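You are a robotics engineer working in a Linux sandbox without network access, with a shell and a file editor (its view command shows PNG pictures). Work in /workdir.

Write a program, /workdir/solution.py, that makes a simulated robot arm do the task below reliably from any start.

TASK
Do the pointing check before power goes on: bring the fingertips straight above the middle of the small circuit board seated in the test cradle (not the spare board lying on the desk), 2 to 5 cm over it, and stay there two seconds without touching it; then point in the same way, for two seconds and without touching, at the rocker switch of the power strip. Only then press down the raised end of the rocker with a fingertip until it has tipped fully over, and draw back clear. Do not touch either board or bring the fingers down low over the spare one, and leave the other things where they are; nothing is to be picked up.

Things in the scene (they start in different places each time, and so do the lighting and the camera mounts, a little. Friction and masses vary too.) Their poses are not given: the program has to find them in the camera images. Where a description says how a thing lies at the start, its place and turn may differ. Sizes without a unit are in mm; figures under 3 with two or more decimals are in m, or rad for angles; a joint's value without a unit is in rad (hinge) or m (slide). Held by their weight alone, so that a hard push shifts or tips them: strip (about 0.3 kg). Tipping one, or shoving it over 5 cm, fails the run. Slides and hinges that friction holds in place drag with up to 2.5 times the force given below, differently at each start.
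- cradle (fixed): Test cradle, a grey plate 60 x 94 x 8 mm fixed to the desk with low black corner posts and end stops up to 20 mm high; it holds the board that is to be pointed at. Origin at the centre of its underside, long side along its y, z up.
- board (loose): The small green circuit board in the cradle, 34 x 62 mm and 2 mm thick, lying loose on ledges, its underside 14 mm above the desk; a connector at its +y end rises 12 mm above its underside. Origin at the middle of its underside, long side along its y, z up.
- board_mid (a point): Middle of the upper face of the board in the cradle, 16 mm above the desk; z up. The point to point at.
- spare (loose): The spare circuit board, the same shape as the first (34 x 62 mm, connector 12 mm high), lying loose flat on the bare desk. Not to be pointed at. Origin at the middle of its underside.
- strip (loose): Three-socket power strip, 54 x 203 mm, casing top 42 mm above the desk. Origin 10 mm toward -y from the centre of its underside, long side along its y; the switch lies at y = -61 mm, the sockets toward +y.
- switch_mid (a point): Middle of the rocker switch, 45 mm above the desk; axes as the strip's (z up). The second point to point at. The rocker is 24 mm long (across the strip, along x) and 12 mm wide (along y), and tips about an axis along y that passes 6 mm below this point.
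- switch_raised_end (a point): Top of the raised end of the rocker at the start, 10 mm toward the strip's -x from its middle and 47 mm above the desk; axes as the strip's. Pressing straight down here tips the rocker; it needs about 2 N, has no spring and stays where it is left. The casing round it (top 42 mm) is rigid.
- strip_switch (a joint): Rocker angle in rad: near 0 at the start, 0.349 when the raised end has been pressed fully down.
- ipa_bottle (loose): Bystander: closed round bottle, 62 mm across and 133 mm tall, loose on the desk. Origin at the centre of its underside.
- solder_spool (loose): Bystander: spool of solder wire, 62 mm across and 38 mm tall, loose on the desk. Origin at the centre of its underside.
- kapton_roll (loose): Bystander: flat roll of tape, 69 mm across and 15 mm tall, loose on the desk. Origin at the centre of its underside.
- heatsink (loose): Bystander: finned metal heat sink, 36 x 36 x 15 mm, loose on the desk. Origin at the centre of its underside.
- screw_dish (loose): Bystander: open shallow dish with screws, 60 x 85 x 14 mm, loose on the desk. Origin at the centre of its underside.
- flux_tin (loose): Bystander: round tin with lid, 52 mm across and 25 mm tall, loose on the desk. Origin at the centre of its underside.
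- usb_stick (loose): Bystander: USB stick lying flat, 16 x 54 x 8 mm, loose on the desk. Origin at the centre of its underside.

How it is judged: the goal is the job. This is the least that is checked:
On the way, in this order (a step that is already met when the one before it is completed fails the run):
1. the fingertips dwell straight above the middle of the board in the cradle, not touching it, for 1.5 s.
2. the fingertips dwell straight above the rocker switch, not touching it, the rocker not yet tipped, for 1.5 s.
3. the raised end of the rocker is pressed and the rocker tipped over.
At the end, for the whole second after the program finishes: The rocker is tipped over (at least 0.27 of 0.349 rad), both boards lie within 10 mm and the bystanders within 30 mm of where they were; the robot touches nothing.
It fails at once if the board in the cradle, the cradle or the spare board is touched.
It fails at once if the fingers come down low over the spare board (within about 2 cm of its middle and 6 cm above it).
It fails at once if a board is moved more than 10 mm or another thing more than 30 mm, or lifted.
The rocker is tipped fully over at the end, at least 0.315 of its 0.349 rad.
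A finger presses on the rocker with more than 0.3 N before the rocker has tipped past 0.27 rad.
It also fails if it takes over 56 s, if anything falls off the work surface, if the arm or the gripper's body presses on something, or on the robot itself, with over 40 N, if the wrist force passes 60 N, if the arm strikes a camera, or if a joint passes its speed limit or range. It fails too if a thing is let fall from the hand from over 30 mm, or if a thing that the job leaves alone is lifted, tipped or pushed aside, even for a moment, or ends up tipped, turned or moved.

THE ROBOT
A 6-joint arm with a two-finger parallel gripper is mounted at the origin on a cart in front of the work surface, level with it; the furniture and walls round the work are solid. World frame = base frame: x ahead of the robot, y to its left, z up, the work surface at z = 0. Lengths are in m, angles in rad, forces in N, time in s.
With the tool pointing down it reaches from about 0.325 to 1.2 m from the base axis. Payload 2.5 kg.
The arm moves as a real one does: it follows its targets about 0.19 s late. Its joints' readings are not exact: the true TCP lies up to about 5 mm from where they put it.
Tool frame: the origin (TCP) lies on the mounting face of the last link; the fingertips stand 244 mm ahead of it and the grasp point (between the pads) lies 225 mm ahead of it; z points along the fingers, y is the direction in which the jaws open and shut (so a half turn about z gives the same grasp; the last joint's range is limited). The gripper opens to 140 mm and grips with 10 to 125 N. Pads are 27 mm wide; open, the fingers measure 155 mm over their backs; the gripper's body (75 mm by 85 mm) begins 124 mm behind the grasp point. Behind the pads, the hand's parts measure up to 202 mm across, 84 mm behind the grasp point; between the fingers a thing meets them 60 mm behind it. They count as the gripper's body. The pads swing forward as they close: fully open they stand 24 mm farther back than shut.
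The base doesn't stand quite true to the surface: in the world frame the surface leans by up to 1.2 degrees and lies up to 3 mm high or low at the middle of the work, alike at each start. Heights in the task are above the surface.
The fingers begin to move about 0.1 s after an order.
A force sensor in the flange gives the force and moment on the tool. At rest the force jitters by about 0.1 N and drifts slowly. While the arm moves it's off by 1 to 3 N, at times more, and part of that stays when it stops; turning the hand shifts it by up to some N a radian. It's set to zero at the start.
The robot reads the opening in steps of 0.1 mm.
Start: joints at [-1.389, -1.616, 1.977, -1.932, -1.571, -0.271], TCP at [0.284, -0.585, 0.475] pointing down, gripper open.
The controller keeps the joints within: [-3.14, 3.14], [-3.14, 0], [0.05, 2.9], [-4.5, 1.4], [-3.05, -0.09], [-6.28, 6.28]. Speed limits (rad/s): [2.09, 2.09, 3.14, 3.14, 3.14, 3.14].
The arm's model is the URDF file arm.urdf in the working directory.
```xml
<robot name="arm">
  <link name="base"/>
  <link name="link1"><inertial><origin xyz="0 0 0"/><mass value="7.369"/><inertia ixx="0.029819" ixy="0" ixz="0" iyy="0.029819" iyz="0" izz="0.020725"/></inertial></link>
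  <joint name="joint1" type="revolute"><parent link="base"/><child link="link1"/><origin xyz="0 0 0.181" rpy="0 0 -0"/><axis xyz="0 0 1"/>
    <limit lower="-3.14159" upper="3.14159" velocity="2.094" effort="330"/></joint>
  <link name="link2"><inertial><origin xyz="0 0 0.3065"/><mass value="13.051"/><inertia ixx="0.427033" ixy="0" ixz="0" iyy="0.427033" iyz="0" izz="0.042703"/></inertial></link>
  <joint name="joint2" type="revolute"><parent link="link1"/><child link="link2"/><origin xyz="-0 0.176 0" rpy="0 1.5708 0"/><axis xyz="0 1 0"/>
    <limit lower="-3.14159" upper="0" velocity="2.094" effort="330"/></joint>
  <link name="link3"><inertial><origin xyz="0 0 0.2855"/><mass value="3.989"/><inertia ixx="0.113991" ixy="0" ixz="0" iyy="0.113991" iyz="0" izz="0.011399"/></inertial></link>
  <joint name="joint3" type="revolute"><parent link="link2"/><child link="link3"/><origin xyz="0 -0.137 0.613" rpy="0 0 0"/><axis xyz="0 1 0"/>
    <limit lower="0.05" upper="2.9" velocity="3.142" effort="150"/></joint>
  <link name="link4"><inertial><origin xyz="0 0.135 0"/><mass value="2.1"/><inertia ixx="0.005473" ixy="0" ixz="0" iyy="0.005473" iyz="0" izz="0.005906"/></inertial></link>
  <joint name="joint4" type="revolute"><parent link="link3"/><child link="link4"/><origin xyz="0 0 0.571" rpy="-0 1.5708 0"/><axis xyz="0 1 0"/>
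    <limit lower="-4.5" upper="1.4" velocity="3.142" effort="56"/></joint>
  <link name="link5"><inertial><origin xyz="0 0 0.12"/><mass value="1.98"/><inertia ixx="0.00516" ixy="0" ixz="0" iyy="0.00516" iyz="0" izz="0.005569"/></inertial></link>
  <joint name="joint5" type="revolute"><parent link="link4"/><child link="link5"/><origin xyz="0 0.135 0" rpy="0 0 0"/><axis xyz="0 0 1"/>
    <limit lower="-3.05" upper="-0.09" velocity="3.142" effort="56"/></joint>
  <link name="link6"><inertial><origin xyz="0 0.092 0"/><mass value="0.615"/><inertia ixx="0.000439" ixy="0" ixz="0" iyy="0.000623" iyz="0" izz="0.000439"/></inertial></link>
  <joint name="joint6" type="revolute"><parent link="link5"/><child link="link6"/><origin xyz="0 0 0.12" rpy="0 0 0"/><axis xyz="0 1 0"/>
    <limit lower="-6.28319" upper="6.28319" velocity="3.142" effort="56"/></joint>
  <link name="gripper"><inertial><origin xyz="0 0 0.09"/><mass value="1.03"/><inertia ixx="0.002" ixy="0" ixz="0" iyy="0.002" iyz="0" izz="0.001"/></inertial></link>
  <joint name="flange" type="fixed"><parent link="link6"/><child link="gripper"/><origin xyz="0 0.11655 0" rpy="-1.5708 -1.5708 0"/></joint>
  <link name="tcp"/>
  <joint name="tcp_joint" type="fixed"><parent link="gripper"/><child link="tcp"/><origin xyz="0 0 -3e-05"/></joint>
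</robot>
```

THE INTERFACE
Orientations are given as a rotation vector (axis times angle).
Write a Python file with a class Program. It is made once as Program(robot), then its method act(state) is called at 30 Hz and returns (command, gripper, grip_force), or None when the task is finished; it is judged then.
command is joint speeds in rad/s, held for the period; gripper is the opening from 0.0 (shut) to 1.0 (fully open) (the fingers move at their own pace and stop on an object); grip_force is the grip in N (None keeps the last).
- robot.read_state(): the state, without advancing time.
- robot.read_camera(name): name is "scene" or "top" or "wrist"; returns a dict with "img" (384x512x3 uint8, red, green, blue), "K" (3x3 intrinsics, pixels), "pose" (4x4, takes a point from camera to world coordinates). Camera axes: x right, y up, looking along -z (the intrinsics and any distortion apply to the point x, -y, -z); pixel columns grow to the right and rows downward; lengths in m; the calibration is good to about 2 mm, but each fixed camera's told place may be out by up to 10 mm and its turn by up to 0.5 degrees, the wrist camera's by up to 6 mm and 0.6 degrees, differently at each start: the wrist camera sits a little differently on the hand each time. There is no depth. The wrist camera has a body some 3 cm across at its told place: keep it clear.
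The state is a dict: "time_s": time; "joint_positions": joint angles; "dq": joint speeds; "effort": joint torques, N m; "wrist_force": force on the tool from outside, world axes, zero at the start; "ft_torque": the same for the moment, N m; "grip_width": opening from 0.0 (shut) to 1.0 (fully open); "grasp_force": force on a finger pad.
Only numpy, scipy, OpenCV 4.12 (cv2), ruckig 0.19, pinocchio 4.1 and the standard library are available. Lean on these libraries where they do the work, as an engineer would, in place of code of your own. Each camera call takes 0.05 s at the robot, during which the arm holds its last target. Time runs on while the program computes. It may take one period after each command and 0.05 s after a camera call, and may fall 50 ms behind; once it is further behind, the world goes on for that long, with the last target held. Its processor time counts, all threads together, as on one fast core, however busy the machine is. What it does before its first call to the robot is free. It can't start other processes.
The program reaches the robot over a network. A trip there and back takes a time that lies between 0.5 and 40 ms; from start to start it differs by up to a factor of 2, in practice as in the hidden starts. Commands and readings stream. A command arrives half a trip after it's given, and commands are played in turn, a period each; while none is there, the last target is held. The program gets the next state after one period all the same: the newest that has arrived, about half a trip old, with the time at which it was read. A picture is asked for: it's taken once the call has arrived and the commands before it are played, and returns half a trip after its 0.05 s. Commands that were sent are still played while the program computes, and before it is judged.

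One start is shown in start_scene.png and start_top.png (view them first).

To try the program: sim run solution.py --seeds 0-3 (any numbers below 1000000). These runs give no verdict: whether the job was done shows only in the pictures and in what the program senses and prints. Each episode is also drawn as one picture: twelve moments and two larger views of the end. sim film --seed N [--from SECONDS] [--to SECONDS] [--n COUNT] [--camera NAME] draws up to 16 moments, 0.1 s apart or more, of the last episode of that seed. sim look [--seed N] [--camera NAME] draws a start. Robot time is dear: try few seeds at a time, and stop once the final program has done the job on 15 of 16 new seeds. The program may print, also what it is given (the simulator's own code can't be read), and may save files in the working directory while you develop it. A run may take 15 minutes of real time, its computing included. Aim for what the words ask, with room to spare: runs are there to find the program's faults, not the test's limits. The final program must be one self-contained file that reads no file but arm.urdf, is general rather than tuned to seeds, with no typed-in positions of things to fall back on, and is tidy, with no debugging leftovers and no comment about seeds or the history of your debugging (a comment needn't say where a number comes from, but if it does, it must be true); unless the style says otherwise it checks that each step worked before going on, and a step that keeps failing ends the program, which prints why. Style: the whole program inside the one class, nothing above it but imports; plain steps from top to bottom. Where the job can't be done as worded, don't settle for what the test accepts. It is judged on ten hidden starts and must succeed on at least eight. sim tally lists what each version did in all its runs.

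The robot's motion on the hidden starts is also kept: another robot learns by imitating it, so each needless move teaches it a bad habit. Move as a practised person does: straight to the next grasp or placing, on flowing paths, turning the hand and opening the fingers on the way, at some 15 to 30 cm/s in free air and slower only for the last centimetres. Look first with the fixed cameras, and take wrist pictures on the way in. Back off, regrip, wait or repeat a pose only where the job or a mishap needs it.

View /workdir/start_scene.png

View /workdir/start_top.png

```bash
cd /workdir; ls -la; sim --help; sim run --help; sim look --help; sim film --help; nproc; python -V
```

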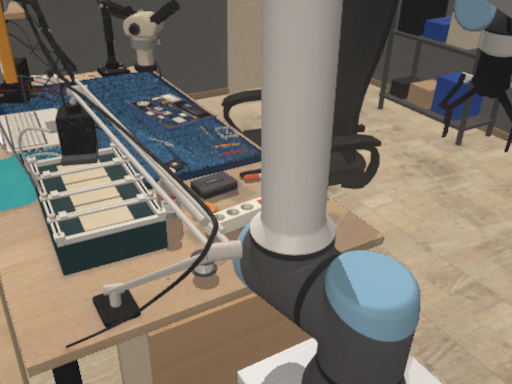

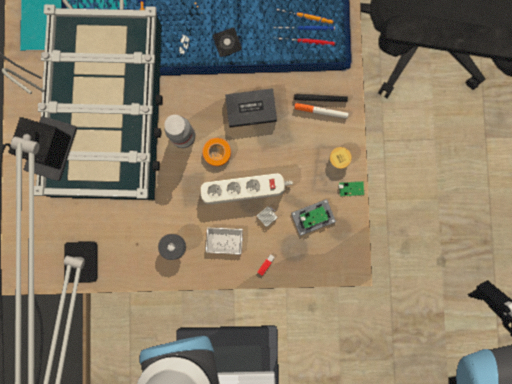

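```text
total 580
drwxr-xr-x  3 agent agent   4096 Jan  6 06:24 .
drwxr-xr-x 23 root  root    4096 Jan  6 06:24 ..
-rw-r--r--  1 agent agent   2861 Jan  1  1970 arm.urdf
drwxr-xr-x  2 agent agent   4096 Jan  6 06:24 pics
-rw-r--r--  1 agent agent 255945 Jan  1  1970 start_scene.png
-rw-r--r--  1 agent agent 318891 Jan  1  1970 start_top.png
usage: sim [-h] {run,look,film,tally} ...

positional arguments:
  {run,look,film,tally}

options:
  -h, --help            show this help message and exit
usage: sim run [-h] [--seeds SEEDS] [--film] program

positional arguments:
  program

options:
  -h, --help     show this help message and exit
  --seeds SEEDS
  --film
usage: sim look [-h] [--seed SEED] [--camera CAMERA]

options:
  -h, --help       show this help message and exit
  --seed SEED
  --camera CAMERA
usage: sim film [-h] [--seed SEED] [--from START] [--to STOP] [--n N]
                [--camera CAMERA]

options:
  -h, --help       show this help message and exit
  --seed SEED
  --from START
  --to STOP
  --n N
  --camera CAMERA
4
Python 3.13.15
```

```bash
cd /workdir; for s in 0 1 2 3 4 5; do sim look --seed $s --camera top; done; sim look --seed 0 --camera wrist; ls pics; sim tally; python -c "import PIL, matplotlib"
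```

```text
picture: /workdir/pics/look_1.png
picture: /workdir/pics/look_2.png
picture: /workdir/pics/look_3.png
picture: /workdir/pics/look_4.png
picture: /workdir/pics/look_5.png
picture: /workdir/pics/look_6.png
picture: /workdir/pics/look_7.png
look_1.png
look_2.png
look_3.png
look_4.png
look_5.png
look_6.png
look_7.png
no runs yet
Traceback (most recent call last):
  File "<string>", line 1, in <module>
    import PIL, matplotlib
ModuleNotFoundError: No module named 'matplotlib'
```

```bash
cd /workdir; python -c "
import cv2,numpy as np
im=[cv2.imread(f'pics/look_{i}.png') for i in range(1,8)]
print([i.shape for i in im])
cv2.imwrite('m.png',np.vstack([np.hstack(im[:3]),np.hstack(im[3:6])]))"
```

View /workdir/m.png

View /workdir/pics/look_7.png

```text
[(384, 512, 3), (384, 512, 3), (384, 512, 3), (384, 512, 3), (384, 512, 3), (384, 512, 3), (384, 512, 3)]
```

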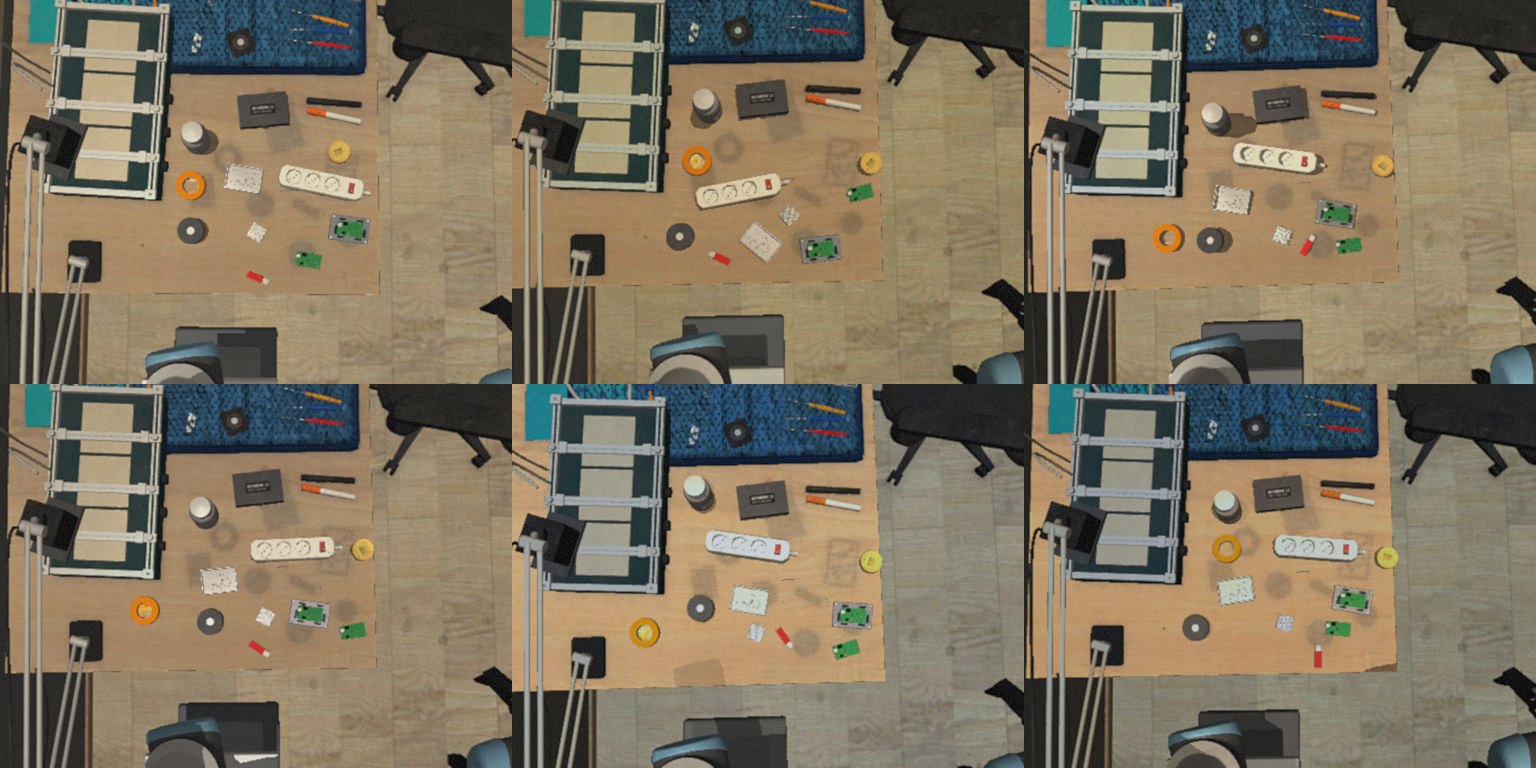

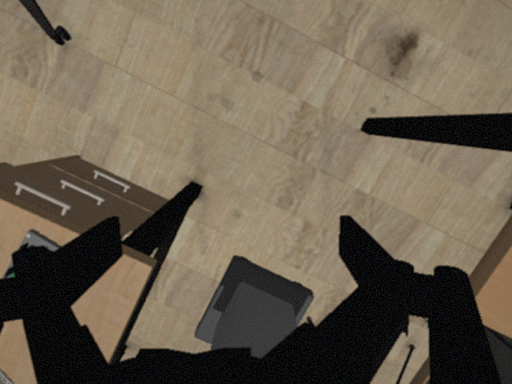

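```bash
cd /workdir; mkdir -p d; cat > p0.py <<'E'
import numpy as np, pickle, time
class Program:
    def __init__(s, robot):
        s.r=robot; s.n=0
        s.d={c:robot.read_camera(c) for c in ("top","scene","wrist")}
        s.d['st']=robot.read_state()
        np.set_printoptions(precision=4,suppress=True)
        for c in ("top","scene","wrist"): print(c,{k:v for k,v in s.d[c].items() if k!='img'})
        print(s.d['st'])
    def act(s,st):
        s.n+=1
        if s.n%5==0: print(st['time_s'],st['grip_width'],st['grasp_force'],st['wrist_force'])
        if s.n>60:
            s.d['w2']=s.r.read_camera('wrist')
            pickle.dump(s.d,open('d/p0.pkl','wb')); return None
        return np.zeros(6),0.0,20
E
sim run p0.py --seeds 0; python -c "
import pickle,cv2,numpy as np
d=pickle.load(open('d/p0.pkl','rb'))
t=d['top']['img'][130:300,170:400,::-1]
cv2.imwrite('m.png',cv2.resize(t,None,fx=5,fy=5,interpolation=cv2.INTER_CUBIC))
cv2.imwrite('m2.png',cv2.resize(d['w2']['img'][...,::-1],None,fx=2,fy=2))"
```

View /workdir/m.png

View /workdir/m2.png

```text
seed 0: ran (3.5 s)
  peaks (forces smoothed over 0.04 s; joint_speed as a share of its limit): {'wrist_N': 0.36, 'joint_speed': 0.0}
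  printed:
    top {'K': array([[570.2086,   0.    , 259.611 ],
           [  0.    , 570.2086, 193.5572],
           [  0.    ,   0.    ,   1.    ]]), 'pose': array([[-0.0001,  0.9972, -0.0742,  0.4921],
           [-0.9999,  0.001 ,  0.0149, -0.0934],
           [ 0.0149,  0.0742,  0.9971,  1.3747],
           [ 0.    ,  0.    ,  0.    ,  1.    ]])}
    scene {'K': array([[523.9218,   0.    , 251.8925],
           [  0.    , 523.9218, 201.9638],
           [  0.    ,   0.    ,   1.    ]]), 'pose': array([[-0.5541,  0.4257, -0.7154, -0.4331],
           [-0.8324, -0.2951,  0.4691,  0.4978],
           [-0.0114,  0.8554,  0.5179,  0.7691],
           [ 0.    ,  0.    ,  0.    ,  1.    ]])}
    wrist {'K': array([[323.2068,   0.    , 258.9701],
           [  0.    , 323.2068, 189.7022],
           [  0.    ,   0.    ,   1.    ]]), 'pose': array([[-0.8992,  0.4282,  0.0896,  0.2956],
           [-0.4375, -0.8802, -0.1839, -0.6547],
           [ 0.0001, -0.2045,  0.9789,  0.4563],
           [ 0.    ,  0.    ,  0.    ,  1.    ]])}
    {'time_s': 0.15, 'joint_positions': array([-1.389 , -1.6163,  1.9774, -1.9319, -1.5708, -0.271 ]), 'dq': array([ 0.0002, -0.0002, -0.001 ,  0.001 ,  0.0014, -0.0012]), 'effort': array([  0.651 , -41.1688, -44.5065,  -4.1922,   0.0258,   0.0057]), 'wrist_force': array([-0.0307,  0.1667, -0.1187]), 'ft_torque': array([ 0.0081,  0.0146, -0.0017]), 'grasp_force': 0.0, 'grip_width': 0.9998999999999999}
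    0.2833 0.9575999999999998 0.0 [ 0.1188 -0.4252 -0.1862]
    0.45 0.6623999999999999 0.0 [ 0.1948 -0.2262 -0.0536]
    0.6167 0.36449999999999994 0.0 [ 0.1443 -0.3101  0.1724]
    0.7833 0.06659999999999999 0.0 [-0.2512  0.1652 -0.0236]
    0.95 0.0 0.0 [-0.0317 -0.4718  0.2787]
    1.1167 0.0 0.0 [-0.1023  0.1561  0.0243]
    1.2833 0.0 0.0 [ 0.2529 -0.2754  0.0416]
    1.45 0.0 0.0 [-0.0512 -0.0878  0.1854]
    1.6167 0.0 0.0 [-0.0368 -0.4169  0.056 ]
    1.7833 0.0 0.0 [-0.5132 -0.1463 -0.1435]
    1.95 0.0 0.0 [ 0.3448 -0.0026  0.2341]
    2.1167 0.0 0.0 [0.0297 0.0103 0.1222]
seed 0 drawn, picture: /workdir/pics/film_1_0.png
1 run
```

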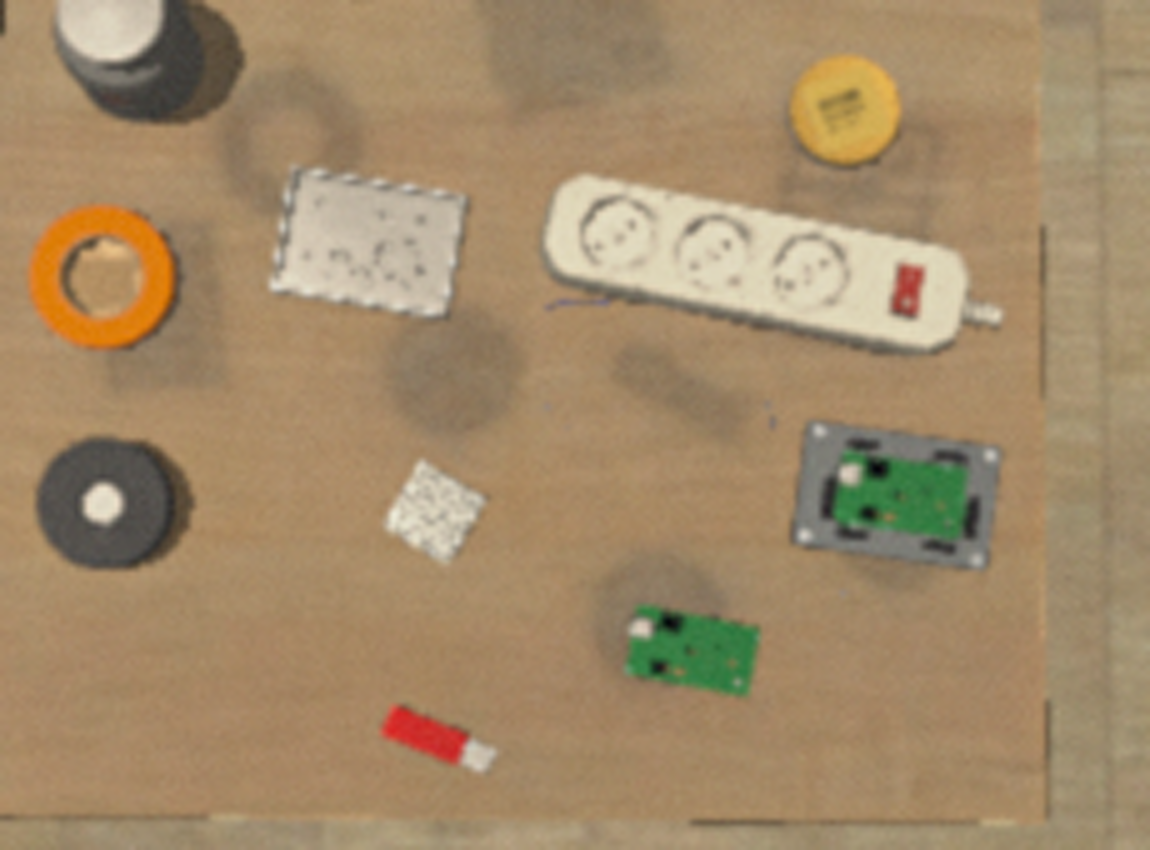

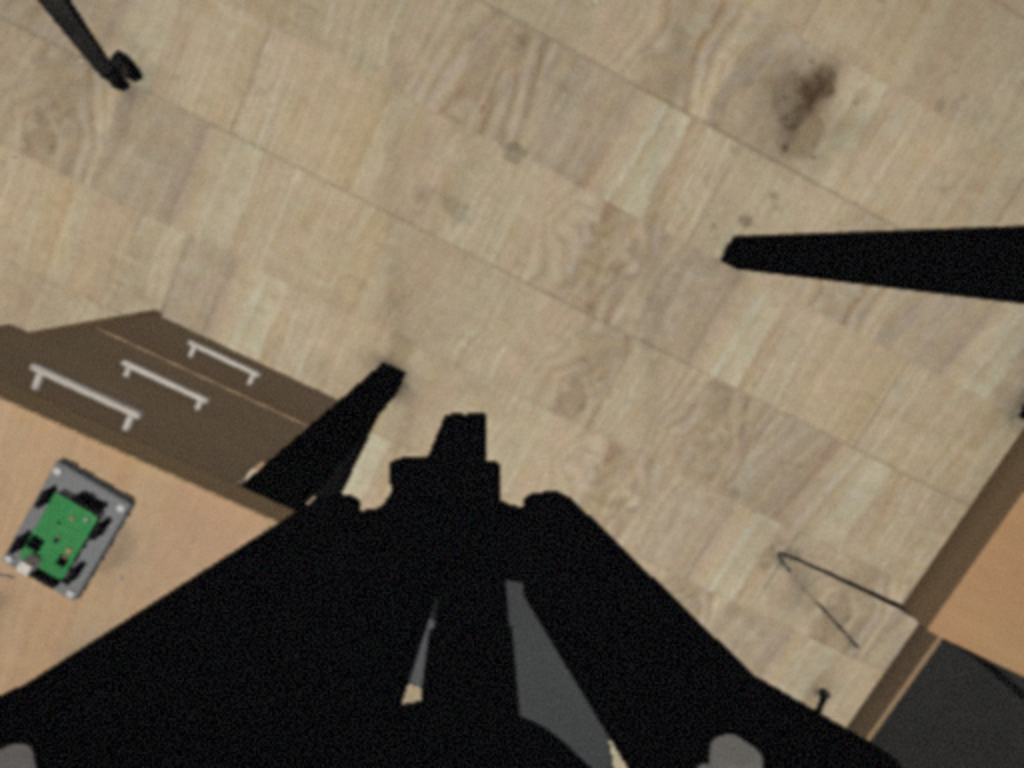

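```bash
cd /workdir; mkdir -p looks; for s in $(seq 0 35); do p=$(sim look --seed $s --camera top | awk '{print $2}'); cp $p looks/top_$s.png; done; python -c "
import cv2,numpy as np
im=[cv2.imread(f'looks/top_{i}.png')[70:310,120:420] for i in range(6,36)]
cv2.imwrite('m.png',np.vstack([np.hstack(im[i:i+6]) for i in range(0,30,6)]))"
```

View /workdir/m.png

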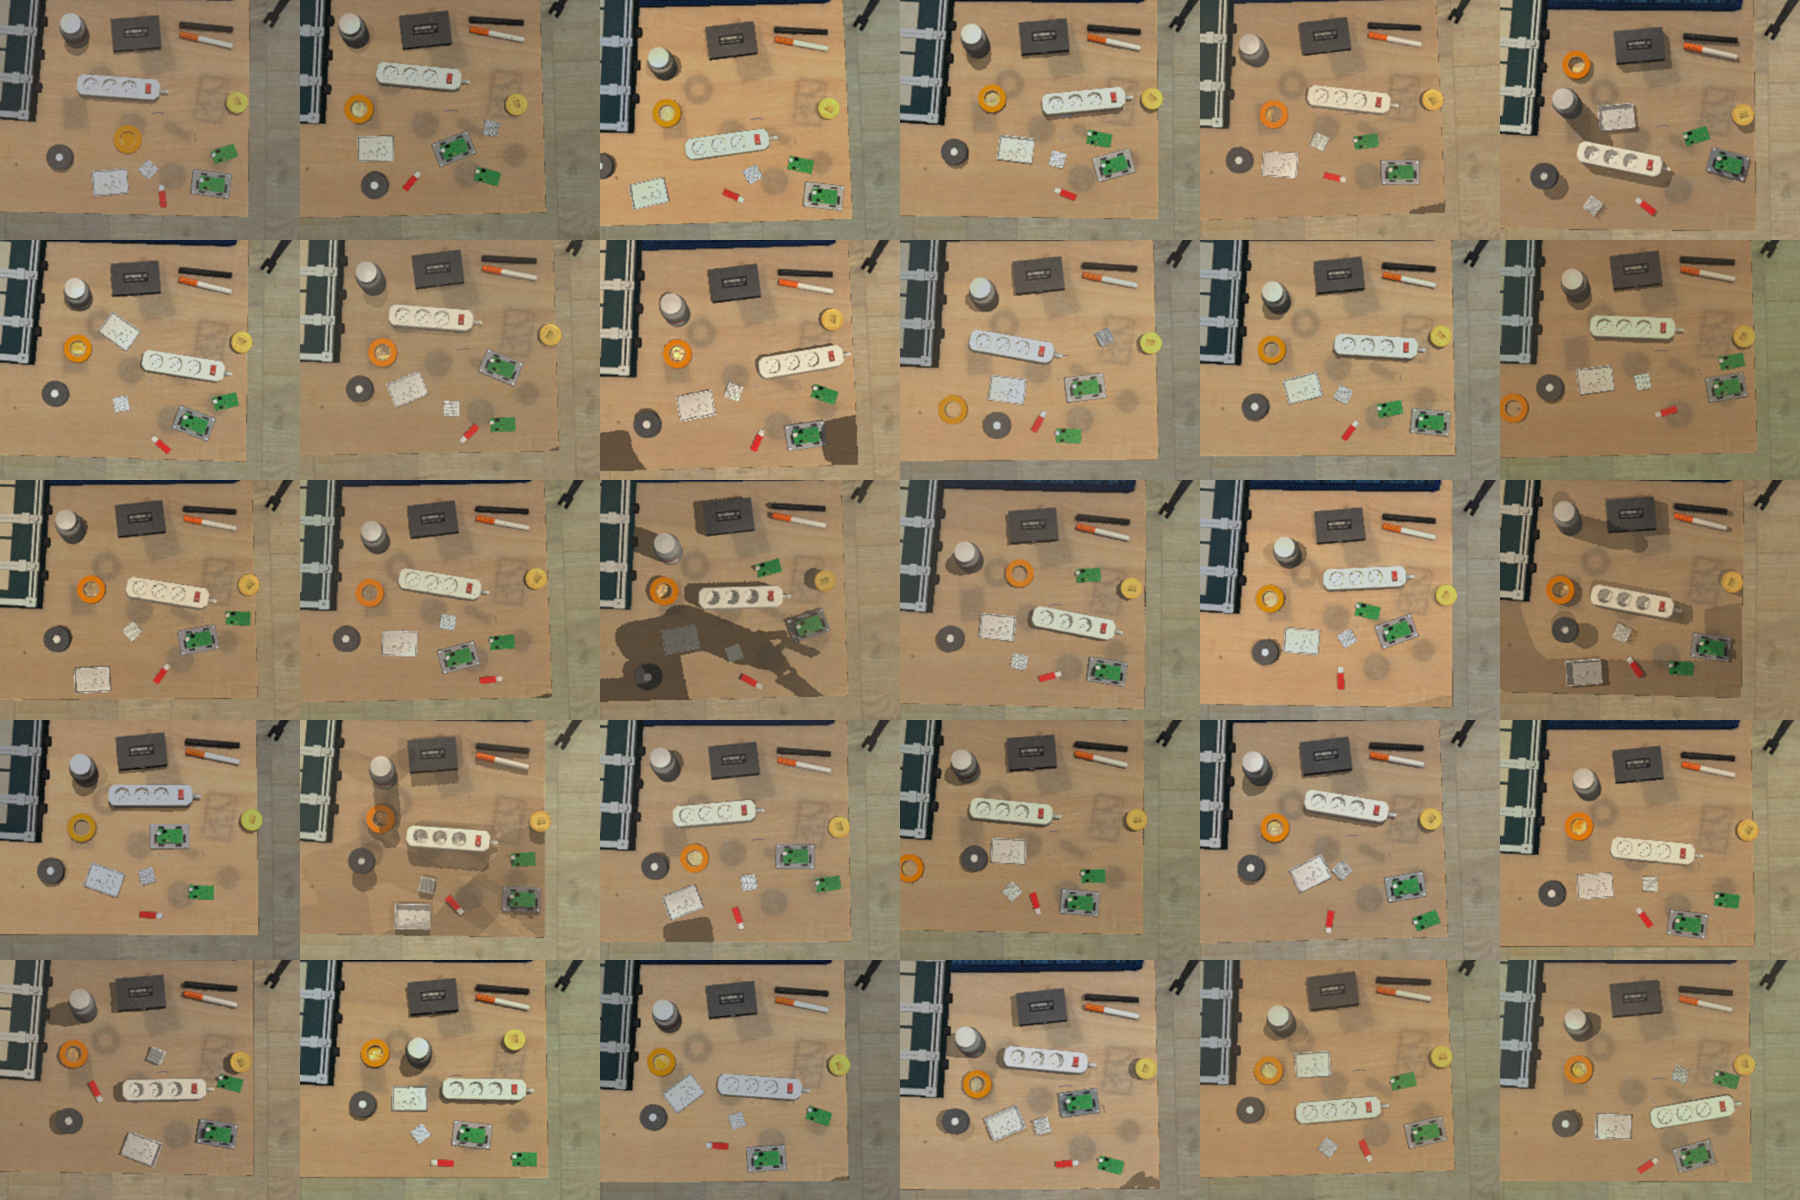

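```bash
cd /workdir; cat > solution.py <<'E'
import cv2
import numpy as np
import pinocchio as pin
import ruckig


class Program:
    DT = 1 / 30
    TIP_AHEAD = 0.244
    PAD_WIDTH = 0.027
    BOARD_SIZE, BOARD_TOP = (0.034, 0.062), 0.016
    CRADLE_SIZE, CRADLE_TOP = (0.060, 0.094), 0.008
    STRIP_SIZE, STRIP_TOP = (0.054, 0.203), 0.042
    SWITCH_TO_STRIP_MIDDLE = 0.071
    ROCKER_SIZE, ROCKER_TOP = (0.024, 0.012), 0.045
    GAP = 0.035

    def __init__(self, robot):
        cv2.setNumThreads(1)
        self.model = pin.buildModelFromUrdf("arm.urdf")
        self.data = self.model.createData()
        self.tcp = self.model.getFrameId("tcp")
        self.robot = robot
        self.state = robot.read_state()
        self.q = np.array(self.state["joint_positions"], float)
        tool = self.tool_pose(self.q)
        self.otg = ruckig.Ruckig(4, self.DT)
        self.plan, self.out = ruckig.InputParameter(4), ruckig.OutputParameter(4)
        self.goal = np.append(self.fingertips(), np.arctan2(tool.rotation[1, 0], tool.rotation[0, 0]))
        self.plan.current_position = self.goal.tolist()
        self.plan.max_velocity = [0.25, 0.25, 0.2, 1.0]
        self.plan.max_acceleration = [0.7, 0.7, 0.7, 2.5]
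        self.plan.max_jerk = [5.0, 5.0, 5.0, 20.0]
        S = ruckig.Synchronization
        self.plan.per_dof_synchronization = [S.Time, S.Time, S.No, S.Time]
        self.steps = self.job()

    def act(self, state):
        self.state = state
        try:
            next(self.steps)
        except StopIteration:
            return None
        self.plan.target_position = self.goal.tolist()
        self.otg.update(self.plan, self.out)
        self.out.pass_to_input(self.plan)
        q = self.solve_ik(np.array(self.out.new_position))
        speeds, self.q = (q - self.q) / self.DT, q
        return speeds, 0.0, 40.0

    def job(self):
        top = self.robot.read_camera("top")
        board, board_yaw = self.find_board(top)
        switch, strip_yaw = self.find_switch(top)
        print(board, board_yaw, switch, strip_yaw, self.goal)
        yaw = strip_yaw + np.pi / 2
        yaw += np.pi * np.round((self.goal[3] - yaw) / np.pi)
        self.robot.read_camera("wrist")
        self.goal = np.array([*board[:2], 0.17, yaw])
        while np.linalg.norm(self.fingertips()[:2] - board[:2]) > 0.08: yield
        self.goal[2] = 0.10
        for d in (0.04, 0.02, 0.005):
            while np.linalg.norm(self.fingertips()[:2] - board[:2]) > d: yield
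            self.robot.read_camera("wrist")
            yield
        self.goal[2] = board[2] + self.GAP
        for _ in range(45): yield
        self.robot.read_camera("wrist")
        self.goal[:3] = [*switch[:2], 0.12]
        for d in (0.08, 0.04, 0.02):
            while np.linalg.norm(self.fingertips()[:2] - switch[:2]) > d: yield
            self.robot.read_camera("wrist")
            yield
        for _ in range(30): yield
        self.robot.read_camera("wrist")
        self.goal[2] = switch[2] + self.GAP
        for _ in range(45): yield
        self.robot.read_camera("wrist")
        self.goal[:3] = switch + [-0.0145*np.cos(strip_yaw), -0.0145*np.sin(strip_yaw), 0.018]
        for _ in range(45): yield
        self.robot.read_camera("wrist")

    def tool_pose(self, q):
        pin.framesForwardKinematics(self.model, self.data, q)
        return self.data.oMf[self.tcp].copy()

    def fingertips(self):
        tool = self.tool_pose(np.asarray(self.state["joint_positions"], float))
        return tool.act(np.array([0, 0, self.TIP_AHEAD]))

    def solve_ik(self, target):
        wanted = pin.SE3(pin.rpy.rpyToMatrix(np.pi, 0, target[3]), target[:3] + [0, 0, self.TIP_AHEAD])
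        q = self.q.copy()
        for _ in range(3):
            error = pin.log6(self.tool_pose(q).actInv(wanted)).vector
            q += np.linalg.solve(pin.computeFrameJacobian(self.model, self.data, q, self.tcp), error)
        return q

    # ------------------------------------------------------------ vision
    @staticmethod
    def projection(view):
        return view["K"] @ np.diag([1, -1, -1]) @ np.linalg.inv(view["pose"])[:3]

    def on_plane(self, view, pixel, z):
        P = self.projection(view)
        x, y, w = np.linalg.solve(np.c_[P[:, :2], P[:, 2] * z + P[:, 3]], [*pixel, 1])
        return np.array([x / w, y / w, z])

    def plan_view(self, view, image, centre, yaw, size, step):
        n = 2 * np.round(np.array(size) / (2 * step)).astype(int) + 1
        axes = pin.rpy.rpyToMatrix(0, 0, yaw)[:, :2] * step
        grid = np.vstack([np.c_[axes, centre - axes @ (n // 2)], [0, 0, 1]])
        return cv2.warpPerspective(image, self.projection(view) @ grid, tuple(n.tolist()),
                                   flags=cv2.INTER_LINEAR | cv2.WARP_INVERSE_MAP)

    @staticmethod
    def colours(view):
        r, g, b = cv2.split(view["img"].astype(np.float32) + 4)
        return (g - np.maximum(r, b)) / g, (r - 2 * g + np.minimum(g, b)) / r, np.minimum(b / r, 1)

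    def blobs(self, view, mask, z):
        for contour in cv2.findContours(mask.astype(np.uint8), cv2.RETR_EXTERNAL, cv2.CHAIN_APPROX_SIMPLE)[0]:
            if cv2.contourArea(contour) < 8:
                continue
            a, b, c, d = (self.on_plane(view, p, z) for p in cv2.boxPoints(cv2.minAreaRect(contour)))
            short, long = sorted((b - a, c - b), key=np.linalg.norm)
            yield (a + c) / 2, np.arctan2(long[1], long[0]) - np.pi / 2, np.linalg.norm([short, long], axis=1)

    def find_board(self, top):
        green, _, pale = self.colours(top)
        found = []
        for centre, yaw, size in self.blobs(top, green > 0.2, self.BOARD_TOP):
            if np.abs(size - self.BOARD_SIZE).max() < 0.013:
                plate = self.plan_view(top, pale, centre, yaw, np.subtract(self.CRADLE_SIZE, 0.004), 0.002)
                plate[4:-4, 4:-4] = np.nan
                found.append((np.nanmedian(plate), centre, yaw))
        self.dbg = [round(float(f[0]),2) for f in found]
        return max(found, key=lambda f: f[0])[1:]

    def find_switch(self, top):
        _, red, pale = self.colours(top)
        found = []
        for centre, _, size in self.blobs(top, red > 0.35, self.ROCKER_TOP):
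            if np.abs(size - sorted(self.ROCKER_SIZE)).max() < 0.010:
                for yaw in np.radians(np.arange(-180, 180, 2)):
                    middle = centre + self.SWITCH_TO_STRIP_MIDDLE * np.array([-np.sin(yaw), np.cos(yaw), 0])
                    patch = self.plan_view(top, pale, middle, yaw, np.add(self.STRIP_SIZE, 0.016), 0.004)
                    inner = patch[2:-2, 2:-2]
                    found.append((inner.mean() - (patch.sum() - inner.sum()) / (patch.size - inner.size), centre, yaw))
        best = max(found, key=lambda f: f[0])
        self.dbg2 = (len(found)//180, round(float(best[0]),2))
        return best[1:]
E
cat > wrap.py <<'E'


import pickle as _pk, time as _t, os as _os
_Base = Program
class _Spy:
    def __init__(s, r, log): s.r, s.log = r, log
    def read_state(s): return s.r.read_state()
    def read_camera(s, n):
        v = s.r.read_camera(n)
        s.log['pics'].append((n, len(s.log['st']), {k: np.array(x) for k, x in v.items()}))
        return v
class Program(_Base):
    def __init__(s, robot):
        s.log = dict(pics=[], st=[], q=[], ref=[], cpu=[])
        super().__init__(_Spy(robot, s.log))
    def act(s, st):
        t = _t.process_time()
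        try:
            r = super().act(st)
        except Exception:
            s.save(); raise
        s.log['st'].append(st); s.log['q'].append(s.q.copy()); s.log['ref'].append(list(s.plan.current_position)); s.log['cpu'].append(_t.process_time() - t)
        if r is None: s.save()
        return r
    def save(s):
        name = 'd/run_%d.pkl' % (_t.time() * 100 % 1e9)
        _pk.dump(s.log, open(name, 'wb')); print('saved', name)
E
cat > ttop.py <<'E'
import cv2,numpy as np,pickle,time,glob
from solution import Program
d=pickle.load(open('d/p0.pkl','rb'))
class R:
    def read_state(s): return d['st']
p=Program(R())
out=[]
for i in range(len(glob.glob('looks/top_*'))):
    v=dict(d['top']); v['img']=cv2.imread(f'looks/top_{i}.png')[...,::-1].copy()
    t=time.time()
    try:
        b,by=p.find_board(v); s,sy=p.find_switch(v)
    except Exception as e: print(i,'FAIL',repr(e)); continue
    print(i,b.round(3),round(np.degrees(by)),p.dbg,s.round(3),round(np.degrees(sy)),p.dbg2,round(time.time()-t,3), np.hypot(*b[:2]).round(3))
E
python ttop.py
```

```text
0 [ 0.51  -0.329  0.016] -188 [0.64, 0.95] [ 0.605 -0.328  0.045] -10 (1, 0.15) 0.034 0.607
1 [ 0.463 -0.23   0.016] -174 [0.9, 0.57] [ 0.613 -0.105  0.045] 12 (1, 0.15) 0.014 0.517
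2 [ 0.546 -0.239  0.016] -189 [0.62, 0.9] [ 0.668 -0.161  0.045] -6 (1, 0.16) 0.014 0.596
3 [ 0.508 -0.233  0.016] -188 [0.64, 0.94] [ 0.666 -0.26   0.045] 4 (1, 0.15) 0.014 0.559
4 [ 0.504 -0.308  0.016] -186 [0.6, 0.94] [ 0.658 -0.127  0.045] -6 (1, 0.28) 0.014 0.591
5 [ 0.541 -0.279  0.016] -189 [0.58, 0.87] [ 0.658 -0.259  0.045] -2 (1, 0.29) 0.014 0.609
6 [ 0.451 -0.284  0.016] -188 [0.96, 0.64] [ 0.675 -0.133  0.045] -2 (1, 0.25) 0.014 0.533
7 [ 0.534 -0.148  0.016] -158 [0.63, 0.94] [ 0.699 -0.135  0.045] -4 (1, 0.24) 0.014 0.554
8 [ 0.421 -0.314  0.016] -183 [0.86, 0.56] [ 0.555 -0.154  0.045] 10 (1, 0.31) 0.014 0.526
9 [ 0.496 -0.291  0.016] -164 [0.89, 0.61] [ 0.654 -0.286  0.045] 8 (1, 0.25) 0.014 0.575
10 [ 0.479 -0.26   0.016] -180 [0.87, 0.6] [ 0.643 -0.203  0.045] -4 (1, 0.14) 0.014 0.545
11 [ 0.498 -0.326  0.016] -195 [0.97, 0.64] [ 0.496 -0.137  0.045] -10 (1, 0.15) 0.015 0.595
12 [ 0.452 -0.243  0.016] -201 [0.96, 0.64] [ 0.576 -0.285  0.045] -8 (1, 0.22) 0.014 0.513
13 [ 0.585 -0.261  0.016] -204 [0.63, 0.92] [ 0.696 -0.162  0.045] -2 (1, 0.14) 0.014 0.641
14 [ 0.422 -0.272  0.016] -173 [0.93, 0.59] [ 0.61  -0.327  0.045] 10 (1, 0.16) 0.014 0.502
15 [ 0.537 -0.223  0.016] -174 [0.61, 0.89] [ 0.622 -0.117  0.045] -8 (1, 0.28) 0.013 0.582
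16 [ 0.454 -0.331  0.016] -186 [0.92, 0.61] [ 0.63  -0.268  0.045] -2 (1, 0.26) 0.014 0.562
17 [ 0.538 -0.321  0.016] -171 [0.83, 0.56] [ 0.677 -0.167  0.045] 0 (1, 0.19) 0.014 0.627
18 [ 0.508 -0.253  0.016] -172 [0.91, 0.6] [ 0.609 -0.247  0.045] -8 (1, 0.14) 0.014 0.568
19 [ 0.466 -0.158  0.016] -168 [0.89, 0.62] [ 0.629 -0.182  0.045] -6 (1, 0.18) 0.014 0.493
20 [ 0.542 -0.278  0.016] -162 [0.85, 0.63] [ 0.61  -0.184  0.045] 2 (1, 0.13) 0.014 0.609
21 [ 0.432 -0.276  0.016] -189 [0.92, 0.66] [ 0.534 -0.261  0.045] -8 (1, 0.19) 0.014 0.512
22 [ 0.528 -0.25   0.016] -159 [0.9, 0.6] [ 0.658 -0.241  0.045] 6 (1, 0.27) 0.015 0.584
23 [ 0.49  -0.285  0.016] -188 [0.6, 0.86] [ 0.585 -0.165  0.045] -8 (1, 0.14) 0.014 0.566
24 [ 0.613 -0.185  0.016] -180 [0.63, 0.96] [ 0.708 -0.21   0.045] 2 (1, 0.27) 0.014 0.64
25 [ 0.461 -0.31   0.016] -180 [0.87, 0.62] [ 0.599 -0.203  0.045] -2 (1, 0.14) 0.014 0.555
26 [ 0.564 -0.246  0.016] -180 [0.65, 0.95] [ 0.671 -0.122  0.045] 8 (1, 0.19) 0.014 0.615
27 [ 0.453 -0.21   0.016] -184 [0.95, 0.62] [ 0.663 -0.115  0.045] -4 (1, 0.2) 0.014 0.5
28 [ 0.491 -0.272  0.016] -171 [0.66, 0.99] [ 0.67  -0.199  0.045] -8 (1, 0.2) 0.014 0.562
29 [ 0.403 -0.228  0.016] -190 [0.88, 0.59] [ 0.569 -0.214  0.045] -4 (1, 0.16) 0.014 0.463
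30 [ 0.474 -0.299  0.016] -190 [0.96, 0.64] [ 0.581 -0.241  0.045] 2 (1, 0.15) 0.014 0.561
31 [ 0.472 -0.191  0.016] -187 [0.6, 0.89] [ 0.58  -0.287  0.045] 2 (1, 0.24) 0.015 0.509
32 [ 0.416 -0.178  0.016] -177 [1.0, 0.65] [ 0.582 -0.231  0.045] -2 (1, 0.25) 0.014 0.452
33 [ 0.549 -0.208  0.016] -173 [0.67, 1.0] [ 0.644 -0.196  0.045] -2 (1, 0.22) 0.014 0.587
34 FAIL ValueError('max() iterable argument is empty')
35 FAIL ValueError('max() iterable argument is empty')
```

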